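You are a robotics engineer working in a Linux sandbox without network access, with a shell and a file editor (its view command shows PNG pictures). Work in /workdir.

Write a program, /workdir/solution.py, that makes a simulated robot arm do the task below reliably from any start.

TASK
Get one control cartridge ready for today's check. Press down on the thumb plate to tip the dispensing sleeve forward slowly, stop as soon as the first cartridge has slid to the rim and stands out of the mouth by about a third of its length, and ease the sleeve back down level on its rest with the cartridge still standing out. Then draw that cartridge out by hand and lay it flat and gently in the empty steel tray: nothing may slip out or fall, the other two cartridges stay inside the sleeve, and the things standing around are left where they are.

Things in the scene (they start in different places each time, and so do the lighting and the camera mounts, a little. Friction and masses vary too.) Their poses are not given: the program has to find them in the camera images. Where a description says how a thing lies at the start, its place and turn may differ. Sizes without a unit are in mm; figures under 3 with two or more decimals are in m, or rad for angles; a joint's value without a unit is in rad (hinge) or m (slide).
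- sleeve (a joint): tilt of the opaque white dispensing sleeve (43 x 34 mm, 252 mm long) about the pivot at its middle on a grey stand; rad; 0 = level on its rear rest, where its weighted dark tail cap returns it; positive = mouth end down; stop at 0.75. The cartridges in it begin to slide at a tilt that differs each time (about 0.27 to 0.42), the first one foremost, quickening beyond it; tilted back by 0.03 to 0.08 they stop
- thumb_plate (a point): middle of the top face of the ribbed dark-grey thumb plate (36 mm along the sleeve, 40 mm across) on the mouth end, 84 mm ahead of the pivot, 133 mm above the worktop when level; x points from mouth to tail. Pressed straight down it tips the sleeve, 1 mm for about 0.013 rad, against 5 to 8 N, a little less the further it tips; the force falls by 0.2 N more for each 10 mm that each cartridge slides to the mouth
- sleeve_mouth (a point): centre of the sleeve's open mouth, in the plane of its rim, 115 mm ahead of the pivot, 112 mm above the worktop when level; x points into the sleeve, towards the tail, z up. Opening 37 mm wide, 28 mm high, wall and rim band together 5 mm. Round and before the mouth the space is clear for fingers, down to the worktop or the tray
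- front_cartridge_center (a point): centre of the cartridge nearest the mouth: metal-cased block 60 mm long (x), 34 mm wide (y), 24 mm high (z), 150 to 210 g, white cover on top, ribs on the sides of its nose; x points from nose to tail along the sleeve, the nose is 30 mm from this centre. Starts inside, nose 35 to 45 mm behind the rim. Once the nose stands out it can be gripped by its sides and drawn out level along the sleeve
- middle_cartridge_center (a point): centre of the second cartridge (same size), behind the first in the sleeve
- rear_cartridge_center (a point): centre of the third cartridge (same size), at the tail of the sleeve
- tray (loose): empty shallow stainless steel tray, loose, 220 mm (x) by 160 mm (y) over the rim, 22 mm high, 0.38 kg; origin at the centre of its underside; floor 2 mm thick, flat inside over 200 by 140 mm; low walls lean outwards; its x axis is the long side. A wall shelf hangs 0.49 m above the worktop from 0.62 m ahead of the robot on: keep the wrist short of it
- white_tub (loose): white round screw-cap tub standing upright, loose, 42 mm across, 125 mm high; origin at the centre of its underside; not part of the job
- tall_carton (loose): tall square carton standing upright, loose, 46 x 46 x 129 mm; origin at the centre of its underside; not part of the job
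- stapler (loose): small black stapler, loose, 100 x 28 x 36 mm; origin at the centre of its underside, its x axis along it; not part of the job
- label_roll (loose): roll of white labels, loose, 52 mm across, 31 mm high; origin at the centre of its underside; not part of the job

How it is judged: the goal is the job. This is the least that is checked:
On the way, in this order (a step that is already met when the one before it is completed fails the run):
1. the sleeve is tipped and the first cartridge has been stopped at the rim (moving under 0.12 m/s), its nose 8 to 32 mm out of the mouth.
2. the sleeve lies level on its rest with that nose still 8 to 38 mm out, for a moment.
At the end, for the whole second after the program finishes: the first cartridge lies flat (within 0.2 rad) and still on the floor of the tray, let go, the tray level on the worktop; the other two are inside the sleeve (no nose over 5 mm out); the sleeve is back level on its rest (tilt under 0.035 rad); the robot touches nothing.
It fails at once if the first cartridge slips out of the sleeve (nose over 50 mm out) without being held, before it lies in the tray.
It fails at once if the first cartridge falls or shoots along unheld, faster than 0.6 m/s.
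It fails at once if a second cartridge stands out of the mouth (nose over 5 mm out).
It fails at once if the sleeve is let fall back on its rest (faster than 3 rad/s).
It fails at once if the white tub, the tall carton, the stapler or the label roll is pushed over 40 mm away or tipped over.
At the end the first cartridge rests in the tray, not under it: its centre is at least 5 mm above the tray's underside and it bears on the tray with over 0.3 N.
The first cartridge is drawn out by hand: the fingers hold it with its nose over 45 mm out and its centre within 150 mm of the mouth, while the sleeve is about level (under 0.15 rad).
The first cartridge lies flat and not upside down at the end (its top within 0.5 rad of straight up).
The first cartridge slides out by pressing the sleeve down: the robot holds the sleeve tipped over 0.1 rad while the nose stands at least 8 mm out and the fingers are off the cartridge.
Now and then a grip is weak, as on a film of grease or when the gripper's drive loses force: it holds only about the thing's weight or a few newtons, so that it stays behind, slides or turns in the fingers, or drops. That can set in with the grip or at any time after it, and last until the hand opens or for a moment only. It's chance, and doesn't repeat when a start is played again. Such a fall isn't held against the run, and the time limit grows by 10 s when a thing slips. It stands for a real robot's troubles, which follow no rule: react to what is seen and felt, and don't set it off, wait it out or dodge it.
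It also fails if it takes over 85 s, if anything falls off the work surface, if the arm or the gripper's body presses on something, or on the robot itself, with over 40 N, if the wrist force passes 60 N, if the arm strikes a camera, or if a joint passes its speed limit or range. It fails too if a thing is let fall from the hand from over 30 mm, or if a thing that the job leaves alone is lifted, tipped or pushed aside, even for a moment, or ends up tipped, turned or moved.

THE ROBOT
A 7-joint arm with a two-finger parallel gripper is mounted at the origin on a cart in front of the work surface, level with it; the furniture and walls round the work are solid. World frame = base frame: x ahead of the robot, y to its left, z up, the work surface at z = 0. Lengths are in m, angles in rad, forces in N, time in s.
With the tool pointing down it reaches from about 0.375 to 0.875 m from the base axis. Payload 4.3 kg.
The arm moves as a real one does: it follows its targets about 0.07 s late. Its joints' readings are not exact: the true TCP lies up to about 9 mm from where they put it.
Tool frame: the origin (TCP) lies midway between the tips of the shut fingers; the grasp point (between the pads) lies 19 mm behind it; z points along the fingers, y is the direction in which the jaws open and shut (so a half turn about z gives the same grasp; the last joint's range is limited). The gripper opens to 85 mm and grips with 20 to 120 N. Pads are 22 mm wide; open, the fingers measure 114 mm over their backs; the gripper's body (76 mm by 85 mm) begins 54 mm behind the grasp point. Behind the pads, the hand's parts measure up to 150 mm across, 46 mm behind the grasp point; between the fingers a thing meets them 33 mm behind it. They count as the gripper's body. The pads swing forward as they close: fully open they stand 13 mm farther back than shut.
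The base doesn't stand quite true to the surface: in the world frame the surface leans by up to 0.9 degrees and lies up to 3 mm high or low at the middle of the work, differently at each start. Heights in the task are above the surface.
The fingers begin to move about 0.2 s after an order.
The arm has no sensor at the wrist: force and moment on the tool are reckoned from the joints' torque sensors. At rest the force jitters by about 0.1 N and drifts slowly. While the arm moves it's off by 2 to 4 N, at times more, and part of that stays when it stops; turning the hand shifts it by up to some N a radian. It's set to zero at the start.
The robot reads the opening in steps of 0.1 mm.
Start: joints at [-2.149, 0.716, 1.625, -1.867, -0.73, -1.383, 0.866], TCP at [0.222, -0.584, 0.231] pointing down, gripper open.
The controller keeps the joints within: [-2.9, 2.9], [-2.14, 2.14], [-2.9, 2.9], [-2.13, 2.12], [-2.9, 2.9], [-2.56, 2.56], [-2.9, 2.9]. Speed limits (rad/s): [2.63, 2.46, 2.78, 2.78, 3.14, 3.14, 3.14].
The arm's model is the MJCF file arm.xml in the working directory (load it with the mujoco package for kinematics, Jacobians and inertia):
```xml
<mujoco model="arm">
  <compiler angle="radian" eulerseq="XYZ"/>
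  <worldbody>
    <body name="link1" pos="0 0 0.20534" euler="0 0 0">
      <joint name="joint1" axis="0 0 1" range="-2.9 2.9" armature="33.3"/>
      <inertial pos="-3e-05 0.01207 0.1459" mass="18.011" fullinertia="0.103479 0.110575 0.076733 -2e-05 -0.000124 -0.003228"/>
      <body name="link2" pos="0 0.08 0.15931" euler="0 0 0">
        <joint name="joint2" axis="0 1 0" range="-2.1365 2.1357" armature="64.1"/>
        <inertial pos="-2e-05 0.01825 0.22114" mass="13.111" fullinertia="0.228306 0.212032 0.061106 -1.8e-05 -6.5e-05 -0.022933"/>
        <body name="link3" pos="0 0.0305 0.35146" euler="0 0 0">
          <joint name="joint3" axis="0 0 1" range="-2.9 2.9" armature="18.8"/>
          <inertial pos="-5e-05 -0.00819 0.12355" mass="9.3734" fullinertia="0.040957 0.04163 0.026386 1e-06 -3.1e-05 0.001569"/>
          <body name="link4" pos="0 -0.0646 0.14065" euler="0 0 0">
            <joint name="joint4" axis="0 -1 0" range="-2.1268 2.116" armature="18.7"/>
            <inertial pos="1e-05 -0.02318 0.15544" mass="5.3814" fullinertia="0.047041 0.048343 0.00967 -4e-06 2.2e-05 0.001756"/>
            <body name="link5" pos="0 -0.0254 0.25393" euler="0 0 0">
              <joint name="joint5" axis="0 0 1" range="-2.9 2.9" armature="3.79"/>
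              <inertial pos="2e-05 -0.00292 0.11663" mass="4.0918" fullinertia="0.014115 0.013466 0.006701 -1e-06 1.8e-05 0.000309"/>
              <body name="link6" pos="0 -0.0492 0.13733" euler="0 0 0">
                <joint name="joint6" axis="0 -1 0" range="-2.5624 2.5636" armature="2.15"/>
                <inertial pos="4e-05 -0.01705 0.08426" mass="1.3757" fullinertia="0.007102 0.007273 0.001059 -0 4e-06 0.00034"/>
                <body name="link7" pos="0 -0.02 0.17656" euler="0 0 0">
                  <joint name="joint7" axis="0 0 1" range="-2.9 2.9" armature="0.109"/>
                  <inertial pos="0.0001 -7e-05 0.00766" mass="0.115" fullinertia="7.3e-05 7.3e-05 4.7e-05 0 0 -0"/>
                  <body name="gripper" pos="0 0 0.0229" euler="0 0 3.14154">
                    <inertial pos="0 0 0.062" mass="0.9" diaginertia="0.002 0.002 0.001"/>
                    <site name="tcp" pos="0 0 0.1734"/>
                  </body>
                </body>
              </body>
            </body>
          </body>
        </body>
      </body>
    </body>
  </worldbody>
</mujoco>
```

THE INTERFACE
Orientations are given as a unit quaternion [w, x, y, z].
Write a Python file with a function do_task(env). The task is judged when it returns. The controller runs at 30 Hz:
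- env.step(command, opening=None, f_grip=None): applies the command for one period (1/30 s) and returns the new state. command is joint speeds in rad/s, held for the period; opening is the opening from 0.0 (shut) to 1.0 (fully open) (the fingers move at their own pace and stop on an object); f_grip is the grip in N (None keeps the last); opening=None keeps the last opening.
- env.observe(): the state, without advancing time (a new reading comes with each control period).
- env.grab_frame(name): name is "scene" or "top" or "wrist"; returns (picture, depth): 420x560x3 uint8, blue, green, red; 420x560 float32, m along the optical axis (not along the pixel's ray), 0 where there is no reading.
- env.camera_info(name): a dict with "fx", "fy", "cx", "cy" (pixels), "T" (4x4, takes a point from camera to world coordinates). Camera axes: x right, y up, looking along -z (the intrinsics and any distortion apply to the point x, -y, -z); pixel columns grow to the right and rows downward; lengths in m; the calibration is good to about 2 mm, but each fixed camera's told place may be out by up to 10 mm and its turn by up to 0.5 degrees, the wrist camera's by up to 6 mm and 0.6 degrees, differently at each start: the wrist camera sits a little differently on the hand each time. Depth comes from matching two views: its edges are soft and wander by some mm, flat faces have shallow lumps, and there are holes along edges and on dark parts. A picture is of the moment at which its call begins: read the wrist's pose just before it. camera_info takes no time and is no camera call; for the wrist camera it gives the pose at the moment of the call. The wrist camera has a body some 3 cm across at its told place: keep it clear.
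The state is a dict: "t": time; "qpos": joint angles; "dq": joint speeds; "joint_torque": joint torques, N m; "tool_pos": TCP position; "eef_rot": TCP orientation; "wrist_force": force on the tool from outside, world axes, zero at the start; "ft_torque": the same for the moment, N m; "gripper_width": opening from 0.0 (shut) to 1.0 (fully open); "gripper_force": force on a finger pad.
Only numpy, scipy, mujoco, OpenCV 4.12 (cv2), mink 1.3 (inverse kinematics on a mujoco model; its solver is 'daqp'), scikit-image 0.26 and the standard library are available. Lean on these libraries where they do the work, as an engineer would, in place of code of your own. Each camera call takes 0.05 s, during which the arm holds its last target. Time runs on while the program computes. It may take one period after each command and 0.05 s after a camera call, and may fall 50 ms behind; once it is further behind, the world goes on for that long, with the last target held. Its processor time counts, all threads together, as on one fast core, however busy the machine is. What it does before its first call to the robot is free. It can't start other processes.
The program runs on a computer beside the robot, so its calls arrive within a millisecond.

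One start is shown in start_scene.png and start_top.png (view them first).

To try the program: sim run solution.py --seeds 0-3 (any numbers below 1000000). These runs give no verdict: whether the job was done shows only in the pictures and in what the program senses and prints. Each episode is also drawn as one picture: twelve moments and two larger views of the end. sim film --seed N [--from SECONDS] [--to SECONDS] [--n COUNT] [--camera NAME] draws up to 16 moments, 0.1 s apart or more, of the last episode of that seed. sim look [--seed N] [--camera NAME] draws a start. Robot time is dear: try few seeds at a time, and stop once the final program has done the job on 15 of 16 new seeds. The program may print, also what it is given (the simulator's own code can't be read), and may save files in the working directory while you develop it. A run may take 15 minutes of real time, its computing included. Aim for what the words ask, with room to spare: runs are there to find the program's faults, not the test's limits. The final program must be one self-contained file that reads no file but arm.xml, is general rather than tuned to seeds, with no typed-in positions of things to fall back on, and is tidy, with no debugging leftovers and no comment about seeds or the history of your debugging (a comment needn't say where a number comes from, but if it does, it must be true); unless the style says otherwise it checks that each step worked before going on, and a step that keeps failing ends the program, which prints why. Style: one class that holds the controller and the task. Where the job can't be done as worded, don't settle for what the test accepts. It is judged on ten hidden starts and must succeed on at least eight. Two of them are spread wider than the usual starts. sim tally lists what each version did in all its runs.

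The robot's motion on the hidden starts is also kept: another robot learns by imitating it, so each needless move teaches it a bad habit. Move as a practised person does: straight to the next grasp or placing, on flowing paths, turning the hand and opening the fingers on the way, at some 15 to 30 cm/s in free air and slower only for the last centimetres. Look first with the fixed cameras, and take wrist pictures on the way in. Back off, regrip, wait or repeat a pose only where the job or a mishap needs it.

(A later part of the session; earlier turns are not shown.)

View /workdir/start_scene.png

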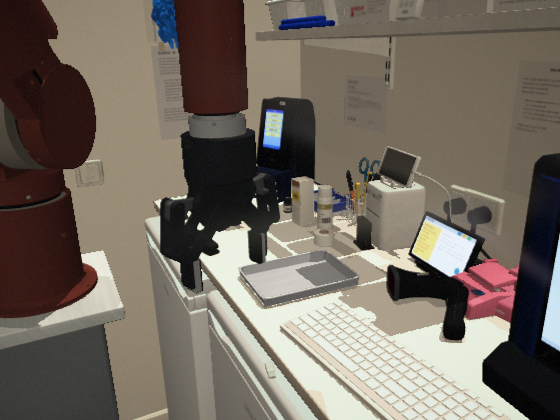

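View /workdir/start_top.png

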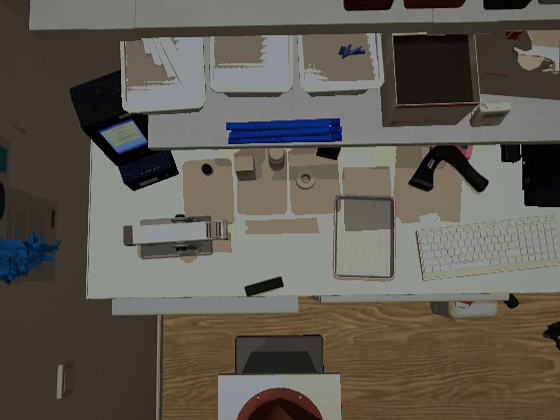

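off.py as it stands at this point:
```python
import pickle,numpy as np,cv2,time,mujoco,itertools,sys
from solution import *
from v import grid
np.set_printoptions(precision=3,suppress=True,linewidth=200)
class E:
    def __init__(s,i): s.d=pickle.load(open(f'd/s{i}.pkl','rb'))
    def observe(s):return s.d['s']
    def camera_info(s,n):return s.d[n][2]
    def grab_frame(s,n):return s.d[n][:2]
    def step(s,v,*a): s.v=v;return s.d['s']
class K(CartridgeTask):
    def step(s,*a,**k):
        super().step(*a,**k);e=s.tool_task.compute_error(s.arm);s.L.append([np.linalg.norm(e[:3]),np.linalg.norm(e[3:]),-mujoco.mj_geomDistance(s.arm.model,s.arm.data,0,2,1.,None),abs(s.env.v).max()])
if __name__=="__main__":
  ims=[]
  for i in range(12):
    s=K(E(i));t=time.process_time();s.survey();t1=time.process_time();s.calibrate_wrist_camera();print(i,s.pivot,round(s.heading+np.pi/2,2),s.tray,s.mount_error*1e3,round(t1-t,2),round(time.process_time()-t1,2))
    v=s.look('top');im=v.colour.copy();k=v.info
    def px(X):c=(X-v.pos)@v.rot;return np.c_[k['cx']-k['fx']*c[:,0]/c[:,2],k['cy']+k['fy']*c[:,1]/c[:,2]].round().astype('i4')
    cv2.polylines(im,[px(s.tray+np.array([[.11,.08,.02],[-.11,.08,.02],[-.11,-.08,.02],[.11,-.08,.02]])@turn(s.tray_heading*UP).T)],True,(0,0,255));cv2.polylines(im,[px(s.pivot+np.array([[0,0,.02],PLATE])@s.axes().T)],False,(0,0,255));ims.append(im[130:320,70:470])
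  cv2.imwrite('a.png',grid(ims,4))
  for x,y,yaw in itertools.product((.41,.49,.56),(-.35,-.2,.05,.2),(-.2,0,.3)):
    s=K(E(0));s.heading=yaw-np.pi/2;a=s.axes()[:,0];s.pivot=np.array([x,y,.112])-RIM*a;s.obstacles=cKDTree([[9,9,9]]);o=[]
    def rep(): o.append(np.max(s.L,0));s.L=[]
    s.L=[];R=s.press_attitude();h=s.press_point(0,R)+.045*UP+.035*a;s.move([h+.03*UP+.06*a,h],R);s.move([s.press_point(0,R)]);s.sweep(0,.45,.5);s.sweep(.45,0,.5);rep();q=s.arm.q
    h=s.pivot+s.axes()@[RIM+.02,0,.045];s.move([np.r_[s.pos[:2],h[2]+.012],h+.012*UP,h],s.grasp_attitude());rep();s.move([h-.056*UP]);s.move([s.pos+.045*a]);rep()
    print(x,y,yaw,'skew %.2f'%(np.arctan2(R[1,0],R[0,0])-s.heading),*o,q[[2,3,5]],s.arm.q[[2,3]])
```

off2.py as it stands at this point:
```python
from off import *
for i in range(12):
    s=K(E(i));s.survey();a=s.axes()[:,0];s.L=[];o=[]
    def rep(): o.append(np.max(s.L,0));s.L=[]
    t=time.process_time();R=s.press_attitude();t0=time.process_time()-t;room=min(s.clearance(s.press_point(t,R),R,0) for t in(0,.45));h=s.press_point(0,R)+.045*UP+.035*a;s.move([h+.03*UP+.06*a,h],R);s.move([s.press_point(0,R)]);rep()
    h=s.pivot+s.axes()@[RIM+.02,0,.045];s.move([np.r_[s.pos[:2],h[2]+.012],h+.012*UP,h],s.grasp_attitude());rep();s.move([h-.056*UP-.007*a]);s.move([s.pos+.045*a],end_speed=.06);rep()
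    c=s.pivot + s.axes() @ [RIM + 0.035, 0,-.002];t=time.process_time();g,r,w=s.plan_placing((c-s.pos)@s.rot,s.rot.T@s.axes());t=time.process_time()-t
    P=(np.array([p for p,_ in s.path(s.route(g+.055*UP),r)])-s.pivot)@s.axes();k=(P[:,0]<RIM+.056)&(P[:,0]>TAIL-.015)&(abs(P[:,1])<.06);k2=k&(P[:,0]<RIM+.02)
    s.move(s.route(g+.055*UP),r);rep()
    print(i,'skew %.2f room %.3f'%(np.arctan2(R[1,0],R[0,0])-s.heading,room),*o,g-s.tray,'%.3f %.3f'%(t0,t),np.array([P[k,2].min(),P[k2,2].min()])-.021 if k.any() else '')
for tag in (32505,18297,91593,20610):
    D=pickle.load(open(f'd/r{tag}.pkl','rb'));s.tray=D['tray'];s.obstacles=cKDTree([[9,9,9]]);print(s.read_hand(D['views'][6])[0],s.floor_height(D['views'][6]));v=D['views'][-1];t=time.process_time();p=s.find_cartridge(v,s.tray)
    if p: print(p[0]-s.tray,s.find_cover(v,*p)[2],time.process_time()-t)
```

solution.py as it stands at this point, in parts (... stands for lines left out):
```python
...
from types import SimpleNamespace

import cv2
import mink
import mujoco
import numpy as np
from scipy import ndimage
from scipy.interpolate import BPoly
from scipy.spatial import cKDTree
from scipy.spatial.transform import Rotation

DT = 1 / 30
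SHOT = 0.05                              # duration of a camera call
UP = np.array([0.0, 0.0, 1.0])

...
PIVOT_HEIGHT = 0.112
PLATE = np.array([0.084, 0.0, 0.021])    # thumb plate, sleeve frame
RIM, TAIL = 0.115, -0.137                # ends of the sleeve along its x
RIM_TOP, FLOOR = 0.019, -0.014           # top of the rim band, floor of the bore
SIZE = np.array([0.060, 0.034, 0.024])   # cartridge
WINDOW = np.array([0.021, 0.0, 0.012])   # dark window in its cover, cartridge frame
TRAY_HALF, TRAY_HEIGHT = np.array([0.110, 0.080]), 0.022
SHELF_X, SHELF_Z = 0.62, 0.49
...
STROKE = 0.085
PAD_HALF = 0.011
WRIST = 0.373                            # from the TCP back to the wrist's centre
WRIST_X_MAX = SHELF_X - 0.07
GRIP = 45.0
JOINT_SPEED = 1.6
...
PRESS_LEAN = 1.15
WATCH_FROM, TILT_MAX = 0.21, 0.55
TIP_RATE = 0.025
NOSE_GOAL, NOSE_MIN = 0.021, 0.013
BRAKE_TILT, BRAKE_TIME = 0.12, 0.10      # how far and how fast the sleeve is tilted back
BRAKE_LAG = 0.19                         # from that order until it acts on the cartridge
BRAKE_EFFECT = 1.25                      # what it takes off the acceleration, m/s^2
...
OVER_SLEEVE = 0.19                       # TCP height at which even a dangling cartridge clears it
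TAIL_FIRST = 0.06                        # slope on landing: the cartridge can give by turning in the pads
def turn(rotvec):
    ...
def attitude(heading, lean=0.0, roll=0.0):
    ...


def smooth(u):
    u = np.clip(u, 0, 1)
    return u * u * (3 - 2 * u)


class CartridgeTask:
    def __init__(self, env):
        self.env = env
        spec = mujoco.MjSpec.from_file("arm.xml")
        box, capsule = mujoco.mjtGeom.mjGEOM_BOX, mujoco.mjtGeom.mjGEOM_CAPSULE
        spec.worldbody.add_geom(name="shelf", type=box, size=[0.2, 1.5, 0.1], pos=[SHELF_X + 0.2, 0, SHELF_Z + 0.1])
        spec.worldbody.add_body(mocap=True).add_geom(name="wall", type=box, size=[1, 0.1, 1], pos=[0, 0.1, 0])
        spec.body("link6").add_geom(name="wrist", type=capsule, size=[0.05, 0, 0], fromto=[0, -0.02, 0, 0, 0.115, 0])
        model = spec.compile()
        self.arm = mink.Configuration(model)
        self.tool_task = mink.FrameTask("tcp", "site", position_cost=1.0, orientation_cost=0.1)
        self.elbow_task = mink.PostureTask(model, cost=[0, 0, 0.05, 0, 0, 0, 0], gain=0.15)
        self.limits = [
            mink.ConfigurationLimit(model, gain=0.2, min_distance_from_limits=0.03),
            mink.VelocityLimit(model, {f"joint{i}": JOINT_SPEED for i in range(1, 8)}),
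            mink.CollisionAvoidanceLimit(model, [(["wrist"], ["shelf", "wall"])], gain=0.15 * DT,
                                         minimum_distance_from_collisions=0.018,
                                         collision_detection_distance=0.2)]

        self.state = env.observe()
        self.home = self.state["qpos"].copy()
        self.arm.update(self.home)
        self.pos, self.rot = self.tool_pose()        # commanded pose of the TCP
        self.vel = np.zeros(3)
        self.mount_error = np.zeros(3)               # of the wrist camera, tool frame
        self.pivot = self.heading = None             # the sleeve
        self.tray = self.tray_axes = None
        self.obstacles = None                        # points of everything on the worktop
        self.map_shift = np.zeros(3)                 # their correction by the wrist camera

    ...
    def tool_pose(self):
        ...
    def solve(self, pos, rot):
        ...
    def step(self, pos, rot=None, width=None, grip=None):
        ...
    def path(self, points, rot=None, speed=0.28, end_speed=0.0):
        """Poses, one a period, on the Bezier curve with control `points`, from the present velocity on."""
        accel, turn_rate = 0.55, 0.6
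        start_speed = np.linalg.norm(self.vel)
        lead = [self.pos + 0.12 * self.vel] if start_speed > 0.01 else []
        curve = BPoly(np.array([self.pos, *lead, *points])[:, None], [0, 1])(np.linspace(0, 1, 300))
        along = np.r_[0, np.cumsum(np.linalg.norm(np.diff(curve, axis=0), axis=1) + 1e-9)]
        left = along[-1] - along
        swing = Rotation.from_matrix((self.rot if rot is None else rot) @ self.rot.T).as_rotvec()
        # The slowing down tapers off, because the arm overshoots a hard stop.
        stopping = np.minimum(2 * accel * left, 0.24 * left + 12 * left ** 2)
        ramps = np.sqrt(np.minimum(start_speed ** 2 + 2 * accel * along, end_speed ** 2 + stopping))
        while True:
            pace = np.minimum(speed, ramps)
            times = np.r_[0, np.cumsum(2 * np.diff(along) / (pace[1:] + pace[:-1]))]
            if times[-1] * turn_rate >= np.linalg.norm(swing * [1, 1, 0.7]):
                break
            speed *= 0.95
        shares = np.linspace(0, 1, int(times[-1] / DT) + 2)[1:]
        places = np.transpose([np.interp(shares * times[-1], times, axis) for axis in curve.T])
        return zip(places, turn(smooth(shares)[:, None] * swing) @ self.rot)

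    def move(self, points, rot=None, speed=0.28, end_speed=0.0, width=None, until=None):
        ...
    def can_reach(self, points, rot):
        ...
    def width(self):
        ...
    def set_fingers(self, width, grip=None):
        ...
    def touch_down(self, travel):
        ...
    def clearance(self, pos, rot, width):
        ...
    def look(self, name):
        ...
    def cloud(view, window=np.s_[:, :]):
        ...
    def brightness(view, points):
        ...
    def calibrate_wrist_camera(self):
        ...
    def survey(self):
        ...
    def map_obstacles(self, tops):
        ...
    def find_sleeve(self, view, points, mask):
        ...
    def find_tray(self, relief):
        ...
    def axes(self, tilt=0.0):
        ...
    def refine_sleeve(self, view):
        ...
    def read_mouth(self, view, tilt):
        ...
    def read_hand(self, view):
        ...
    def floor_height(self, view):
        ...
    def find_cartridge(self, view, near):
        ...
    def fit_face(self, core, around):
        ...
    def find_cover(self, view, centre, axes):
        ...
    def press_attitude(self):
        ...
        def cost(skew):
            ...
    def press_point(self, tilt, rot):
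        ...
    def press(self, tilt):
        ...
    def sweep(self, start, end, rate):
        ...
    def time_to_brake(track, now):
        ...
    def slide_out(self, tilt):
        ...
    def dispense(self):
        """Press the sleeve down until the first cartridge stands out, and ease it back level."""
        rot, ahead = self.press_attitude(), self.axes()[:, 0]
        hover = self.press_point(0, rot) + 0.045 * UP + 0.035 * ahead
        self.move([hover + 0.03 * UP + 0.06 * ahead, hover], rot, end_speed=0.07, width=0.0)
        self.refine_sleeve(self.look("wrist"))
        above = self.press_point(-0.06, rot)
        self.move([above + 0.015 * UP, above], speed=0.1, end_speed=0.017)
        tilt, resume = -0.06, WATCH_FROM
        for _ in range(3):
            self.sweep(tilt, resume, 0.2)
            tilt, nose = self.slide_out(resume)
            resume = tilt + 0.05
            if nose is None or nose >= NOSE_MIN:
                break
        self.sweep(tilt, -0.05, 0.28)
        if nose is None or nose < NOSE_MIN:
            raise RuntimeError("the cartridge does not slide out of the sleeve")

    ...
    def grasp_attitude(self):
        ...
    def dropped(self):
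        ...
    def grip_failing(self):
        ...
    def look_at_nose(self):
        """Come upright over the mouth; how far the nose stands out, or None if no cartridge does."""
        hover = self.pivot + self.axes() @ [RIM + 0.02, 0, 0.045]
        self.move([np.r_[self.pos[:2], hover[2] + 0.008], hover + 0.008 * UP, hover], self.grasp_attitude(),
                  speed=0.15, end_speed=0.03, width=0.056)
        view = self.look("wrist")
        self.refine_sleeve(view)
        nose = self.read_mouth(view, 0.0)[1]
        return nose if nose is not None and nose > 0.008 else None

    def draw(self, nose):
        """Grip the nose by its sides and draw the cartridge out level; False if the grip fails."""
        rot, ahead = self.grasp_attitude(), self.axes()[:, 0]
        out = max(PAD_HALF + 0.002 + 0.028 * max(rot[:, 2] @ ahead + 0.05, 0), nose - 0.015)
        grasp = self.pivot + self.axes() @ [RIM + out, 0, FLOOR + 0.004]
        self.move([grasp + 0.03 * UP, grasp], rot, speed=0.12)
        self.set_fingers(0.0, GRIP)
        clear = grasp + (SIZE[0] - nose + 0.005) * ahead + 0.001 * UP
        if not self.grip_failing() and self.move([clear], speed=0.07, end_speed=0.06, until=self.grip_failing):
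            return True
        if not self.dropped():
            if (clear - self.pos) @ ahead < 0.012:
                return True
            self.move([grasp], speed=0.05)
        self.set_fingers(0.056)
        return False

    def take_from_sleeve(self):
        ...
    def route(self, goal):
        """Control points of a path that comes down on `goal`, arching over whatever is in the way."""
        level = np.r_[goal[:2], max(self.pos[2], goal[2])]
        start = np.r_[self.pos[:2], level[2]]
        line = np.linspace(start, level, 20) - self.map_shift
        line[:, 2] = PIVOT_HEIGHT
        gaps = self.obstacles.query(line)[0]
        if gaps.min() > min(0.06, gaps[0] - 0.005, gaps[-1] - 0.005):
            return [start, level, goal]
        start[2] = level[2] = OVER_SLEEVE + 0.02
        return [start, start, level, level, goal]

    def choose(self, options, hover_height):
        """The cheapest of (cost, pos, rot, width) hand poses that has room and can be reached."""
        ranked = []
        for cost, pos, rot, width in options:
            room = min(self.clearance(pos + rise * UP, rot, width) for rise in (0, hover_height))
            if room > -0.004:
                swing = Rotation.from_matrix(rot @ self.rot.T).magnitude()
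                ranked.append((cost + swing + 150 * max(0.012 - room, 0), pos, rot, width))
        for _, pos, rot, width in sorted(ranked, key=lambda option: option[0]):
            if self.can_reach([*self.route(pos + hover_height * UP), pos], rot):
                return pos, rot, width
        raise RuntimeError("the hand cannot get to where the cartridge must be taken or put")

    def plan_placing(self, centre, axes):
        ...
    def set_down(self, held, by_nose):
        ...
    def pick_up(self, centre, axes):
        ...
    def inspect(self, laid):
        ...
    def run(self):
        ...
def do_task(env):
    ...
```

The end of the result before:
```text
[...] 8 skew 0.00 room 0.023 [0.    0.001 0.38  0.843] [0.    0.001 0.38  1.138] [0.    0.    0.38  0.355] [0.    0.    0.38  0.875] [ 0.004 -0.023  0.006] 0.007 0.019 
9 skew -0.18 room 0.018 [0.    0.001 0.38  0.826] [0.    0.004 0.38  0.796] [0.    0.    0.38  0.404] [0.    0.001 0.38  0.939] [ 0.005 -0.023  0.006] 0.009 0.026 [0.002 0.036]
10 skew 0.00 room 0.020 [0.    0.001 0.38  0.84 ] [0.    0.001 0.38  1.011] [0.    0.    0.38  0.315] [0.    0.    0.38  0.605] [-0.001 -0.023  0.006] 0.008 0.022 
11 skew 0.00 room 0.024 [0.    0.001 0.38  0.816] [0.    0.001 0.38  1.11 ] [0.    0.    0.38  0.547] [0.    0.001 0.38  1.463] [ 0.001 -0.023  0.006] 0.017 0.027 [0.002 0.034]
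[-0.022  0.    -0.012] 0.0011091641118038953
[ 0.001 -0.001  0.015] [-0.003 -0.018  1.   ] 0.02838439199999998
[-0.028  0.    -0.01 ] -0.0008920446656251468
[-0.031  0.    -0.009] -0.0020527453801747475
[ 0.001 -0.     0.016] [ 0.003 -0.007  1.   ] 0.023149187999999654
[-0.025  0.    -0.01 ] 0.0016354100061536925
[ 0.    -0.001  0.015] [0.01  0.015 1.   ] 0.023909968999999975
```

```bash
cd /workdir; sed -i 's/s.arm.data,0,2,1.,None/s.arm.data,0,s.arm.model.geom("wrist").id,1.,None/' devtail.py off.py
cat > ed.py <<'E'
class Ed:
    def __init__(s,f='solution.py'): s.f=f;s.s=open(f).read()
    def rep(s,a,b):
        assert s.s.count(a)==1,(s.s.count(a),a); s.s=s.s.replace(a,b)
    def between(s,a,b,new):
        i=s.s.index(a);j=s.s.index(b,i);s.s=s.s[:i]+new+s.s[j:]
    def save(s): open(s.f,'w').write(s.s)
E
python - <<'E'
from ed import Ed
e=Ed()
e.rep("from scipy.interpolate import BPoly\n","")
e.rep("class CartridgeTask:",'''def rounded(points):
    """Dense samples of the line through `points`, its corners cut by parabolas."""
    points = np.array(points)
    points = points[np.r_[True, np.linalg.norm(np.diff(points[:-1], axis=0), axis=1) > 0.001, True]]
    legs = np.diff(points, axis=0)
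    shares = np.full(len(legs), 0.5)
    shares[[0, -1]] = 0.9
    cuts = legs * np.minimum(shares, 0.08 / (np.linalg.norm(legs, axis=1) + 1e-9))[:, None]
    u = np.linspace(0, 1, 200)[:, None]
    corners = [corner - (1 - u) ** 2 * a + u ** 2 * b for corner, a, b in zip(points[1:], cuts, cuts[1:])]
    curve = np.vstack([points[0], *corners, points[-1]])
    along = np.r_[0, np.cumsum(np.linalg.norm(np.diff(curve, axis=0), axis=1) + 1e-9)]
    even = np.linspace(0, along[-1], 20 + int(along[-1] / 0.001))
    return even, np.transpose([np.interp(even, along, axis) for axis in curve.T])


class CartridgeTask:''')
e.between('        """Poses, one a period','        while True:','''        """Poses, one a period, on a rounded line through `points`, from the present velocity on."""
        accel, turn_rate = 0.6, 0.6
        start_speed = np.linalg.norm(self.vel)
        along, curve = rounded([self.pos, self.pos + 0.15 * self.vel, *points])
        left = along[-1] - along
        swing = Rotation.from_matrix((self.rot if rot is None else rot) @ self.rot.T).as_rotvec()
        bend = np.linalg.norm(np.diff(curve, 2, axis=0), axis=1) / along[1] ** 2
        squares = np.r_[start_speed ** 2, 1.5 * accel / (bend + 1e-6), end_speed ** 2]
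        squares = np.minimum.accumulate(squares - 2 * accel * along) + 2 * accel * along
        squares = np.minimum.accumulate((squares - 2 * accel * left)[::-1])[::-1] + 2 * accel * left
        # The last slowing down tapers off, because the arm overshoots a hard stop.
        ramps = np.sqrt(np.clip(squares, 0, end_speed ** 2 + 0.24 * left + 12 * left ** 2))
''')
e.between("        level = np.r_[goal[:2]","    def choose",'''        start = np.r_[(self.pos + 0.2 * self.vel)[:2], max(self.pos[2], goal[2])]
        above = goal + 0.03 * UP
        line = np.linspace(np.r_[start[:2], PIVOT_HEIGHT], np.r_[goal[:2], PIVOT_HEIGHT], 40)
        gaps = self.obstacles.query(line - self.map_shift)[0]
        if gaps.min() > min(0.06, gaps[0] - 0.005, gaps[-1] - 0.005):
            return [above, goal] if self.pos[2] > above[2] else [start, goal]
        beyond = line[gaps <= 0.06][-1]
        return [np.r_[start[:2], OVER_SLEEVE], np.r_[beyond[:2], OVER_SLEEVE], above, goal]

''')
e.rep('''        spec.worldbody.add_geom(name="shelf", type=box, size=[0.2, 1.5, 0.1], pos=[SHELF_X + 0.2, 0, SHELF_Z + 0.1])
''','''        # The shelf gets a rounded underside, which steers a rising wrist round its edge in good time.
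        edge = np.array([SHELF_X + 0.25, 0, SHELF_Z])
        spec.worldbody.add_geom(name="shelf", type=box, size=[0.25, 1.5, 0.1], pos=edge + 0.1 * UP)
        spec.worldbody.add_geom(name="underside", type=capsule, size=[0.25, 1.5, 0], pos=edge, quat=[1, 1, 0, 0])
'''.replace("edge =","middle =").replace("=edge","=middle"))
e.rep('["shelf", "wall"])], gain=0.15 * DT,\n                                         ','["shelf", "underside", "wall"])],\n                                         gain=0.15 * DT, ')
e.rep("[hover + 0.03 * UP + 0.06 * ahead, hover]","[hover + 0.02 * UP + 0.04 * ahead, hover]")
e.rep("[np.r_[self.pos[:2], hover[2] + 0.008], hover + 0.008 * UP, hover]","[np.r_[self.pos[:2], hover[2] + 0.004], hover]")
e.rep("[grasp + 0.03 * UP, grasp]","[grasp + 0.04 * UP, grasp + 0.025 * UP, grasp]")
e.save()
E
sed -i 's/h+.03\*UP+.06\*a/h+.02*UP+.04*a/; s/h\[2\]+.012\],h+.012\*UP,h/h[2]+.004],h/' off2.py; python off2.py | head -12;  cat solution.py devtail.py > dev.py; sim run dev.py --seeds 1,2,4,9
```

```text
0 skew 0.00 room 0.019 [ 0.     0.001 -0.052  0.827] [ 0.     0.001 -0.03   1.009] [ 0.     0.    -0.084  0.367] [ 0.     0.    -0.074  0.848] [-0.002 -0.023  0.006] 0.008 0.023 
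1 skew -0.32 room 0.019 [ 0.001  0.05  -0.02   0.911] [ 0.     0.013 -0.019  0.667] [ 0.     0.002 -0.022  0.322] [ 0.     0.009 -0.018  1.158] [ 0.006 -0.023  0.006] 0.016 0.032 [0.045 0.054]
2 skew 0.00 room 0.020 [ 0.001  0.022 -0.024  0.829] [ 0.002  0.066 -0.026  1.6  ] [ 0.     0.    -0.086  0.362] [ 0.     0.    -0.079  0.74 ] [-0.001 -0.023  0.006] 0.007 0.023 
3 skew -0.07 room 0.021 [ 0.     0.004 -0.028  0.816] [ 0.     0.    -0.035  0.649] [ 0.     0.    -0.04   0.375] [ 0.     0.001 -0.036  1.329] [ 0.003 -0.023  0.006] 0.012 0.026 [0.045 0.054]
4 skew 0.00 room 0.025 [ 0.     0.001 -0.068  0.825] [ 0.     0.001 -0.04   0.882] [ 0.     0.    -0.039  0.334] [ 0.     0.    -0.045  0.623] [-0.002 -0.023  0.006] 0.008 0.023 
5 skew 0.00 room 0.021 [ 0.     0.016 -0.022  0.854] [ 0.     0.    -0.03   0.639] [ 0.     0.    -0.037  0.318] [ 0.     0.001 -0.036  1.226] [ 0.    -0.023  0.006] 0.015 0.028 [0.045 0.054]
6 skew -0.07 room 0.018 [ 0.     0.001 -0.032  0.826] [ 0.     0.001 -0.023  0.849] [ 0.     0.    -0.023  0.31 ] [ 0.     0.    -0.023  0.521] [ 0.001 -0.023  0.006] 0.007 0.024 
7 skew 0.00 room 0.021 [ 0.     0.001 -0.089  0.816] [ 0.     0.001 -0.095  1.071] [ 0.     0.    -0.093  0.478] [ 0.     0.    -0.072  1.236] [-0.    -0.023  0.006] 0.012 0.032 [0.045 0.055]
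8 skew 0.00 room 0.023 [ 0.     0.001 -0.025  0.827] [ 0.     0.001 -0.033  1.178] [ 0.     0.    -0.078  0.367] [ 0.     0.    -0.069  0.892] [ 0.004 -0.023  0.006] 0.007 0.022 
9 skew -0.18 room 0.018 [ 0.     0.001 -0.032  0.819] [ 0.     0.003 -0.024  0.807] [ 0.     0.    -0.023  0.372] [ 0.     0.003 -0.019  0.946] [ 0.005 -0.023  0.006] 0.009 0.030 [0.045 0.052]
10 skew 0.00 room 0.020 [ 0.     0.001 -0.04   0.825] [ 0.     0.001 -0.021  1.001] [ 0.     0.    -0.021  0.319] [ 0.     0.    -0.025  0.624] [-0.001 -0.023  0.006] 0.008 0.021 
11 skew 0.00 room 0.024 [ 0.     0.001 -0.118  0.812] [ 0.     0.001 -0.123  1.149] [ 0.     0.    -0.12   0.541] [ 0.     0.001 -0.101  1.48 ] [ 0.001 -0.023  0.006] 0.016 0.028 [0.045 0.054]
seed 1: ran (22.13 s, 0.12 s of it while the program computed)
  peaks (forces smoothed over 0.04 s; joint_speed as a share of its limit): {'wrist_N': 10.04, 'joint_speed': 0.45}
  printed:
    refine [ 0.5315 -0.2377  0.1103] [ 4.2214 -9.7698 -1.7313] yaw 0.303 d 0.018
    slide: t 9.3 tilterr 0.011 max tilt 0.317 last noses [-30.3 -28.2 -25.9 -23.1 -20.1 -16.8 -13.2  -9.4  17.6]
    refine [ 0.5284 -0.2353  0.1123] [-4.8822  1.8358  2.0671] yaw 0.287 d -0.016
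    level: t 12.4 tilt 0.002 nose 0.019510102286585437
    choose t 14.6 [0.5068 0.2811 0.009 ] [-1.2841 -0.14    0.    ] 0.05315652508398508
    hand t 18.0 [-26.5396   0.     -10.4712] [-1.2876 -0.0613  0.0016]
    touch 3.7
    inspect t 20.8 laid [-1.1732 -0.5798 15.436 ] up [0.0054 0.0173 0.9998]
    tag 32505 mount [-2.3333 -3.3333  0.1667] ik [0.0003 0.001  0.0003 0.0372 0.0042 0.0007] shelf 0.018 vmax 0.33
seed 2: ran (24.64 s, 0.12 s of it while the program computed)
  peaks (forces smoothed over 0.04 s; joint_speed as a share of its limit): {'wrist_N': 9.51, 'joint_speed': 0.42}
  printed:
    refine [0.4781 0.2857 0.1139] [-16.179   -3.4145   1.9198] yaw -0.053 d 0.010
    slide: t 13.9 tilterr -0.005 max tilt 0.388 last noses [-37.1 -35.2 -32.9 -30.2 -27.1 -23.7 -19.9 -15.8  16. ]
    refine [0.4801 0.2831 0.1136] [-0.6742 -2.4238 -0.2781] yaw -0.077 d -0.024
    level: t 17.1 tilt 0.002 nose 0.016931928841842345
    choose t 19.3 [ 0.4827 -0.1123  0.0102] [-1.6478  0.06    0.    ] 0.052000000000000005
    hand t 20.5 [-26.403    0.      -4.9366] [-1.6588 -0.06    0.0043]
    touch 3.3
    inspect t 23.3 laid [-0.1982 -1.5531 12.0811] up [0.0158 0.0165 0.9997]
    tag 18297 mount [-4.1667  1.5     2.    ] ik [0.0004 0.0008 0.0002 0.0314 0.0157 0.0003] shelf 0.026 vmax 0.32
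seed 4: ran (21.37 s, 0.11 s of it while the program computed)
  peaks (forces smoothed over 0.04 s; joint_speed as a share of its limit): {'wrist_N': 8.89, 'joint_speed': 0.33}
  printed:
    refine [0.5436 0.148  0.1138] [ 0.9392 -1.2976  1.8421] yaw -0.055 d 0.037
    slide: t 11.2 tilterr 0.010 max tilt 0.337 last noses [-34.6 -32.6 -30.1 -27.3 -24.2 -20.8 -17.  -12.9  13.1]
    refine [0.5455 0.1462 0.1162] [ 0.2124 -1.7197  2.3205] yaw -0.070 d -0.014
    level: t 14.1 tilt 0.001 nose 0.014331021234820232
    choose t 16.3 [ 0.4807 -0.1083  0.0129] [-1.6404  0.06    0.    ] 0.052000000000000005
    hand t 17.1 [-29.7992   0.      -4.3894] [-1.6499 -0.0644 -0.0034]
    touch 4.2
    inspect t 20.0 laid [-0.2147 -0.0048 16.3209] up [-0.0078 -0.0118  0.9999]
    tag 11625 mount [1.5    0.8333 6.    ] ik [0.0001 0.0001 0.0002 0.0006 0.0005 0.0003] shelf 0.036 vmax 0.29
seed 9: ran (20.83 s, 0.12 s of it while the program computed)
  peaks (forces smoothed over 0.04 s; joint_speed as a share of its limit): {'wrist_N': 7.81, 'joint_speed': 0.41}
  printed:
    refine [ 0.4872 -0.0532  0.1121] [-14.8098  -2.0588   0.1066] yaw 0.231 d 0.026
    slide: t 8.9 tilterr 0.012 max tilt 0.298 last noses [-34.3 -32.4 -30.2 -27.6 -24.7 -21.6 -18.  -14.   14.5]
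    refine [ 0.4861 -0.0532  0.1123] [-2.668  -0.3243  0.1658] yaw 0.218 d -0.013
    level: t 11.6 tilt -0.001 nose 0.015539947033314364
    choose t 13.9 [0.4995 0.2414 0.0089] [-1.3531  0.06   -0.    ] 0.052000000000000005
    hand t 16.5 [-28.9494   0.      -5.023 ] [-1.356  -0.0574  0.0054]
    touch 4.4
    inspect t 19.5 laid [-0.6045 -0.5919 12.7699] up [-0.0105  0.0222  0.9997]
    tag 90527 mount [ 0.      3.3333 -0.5   ] ik [0.0001 0.0001 0.0003 0.0005 0.0005 0.0003] shelf 0.034 vmax 0.32
seed 1 drawn, picture: /workdir/pics/film_24_1.png
seed 2 drawn, picture: /workdir/pics/film_24_2.png
seed 4 drawn, picture: /workdir/pics/film_24_4.png
seed 9 drawn, picture: /workdir/pics/film_24_9.png
4 run
```

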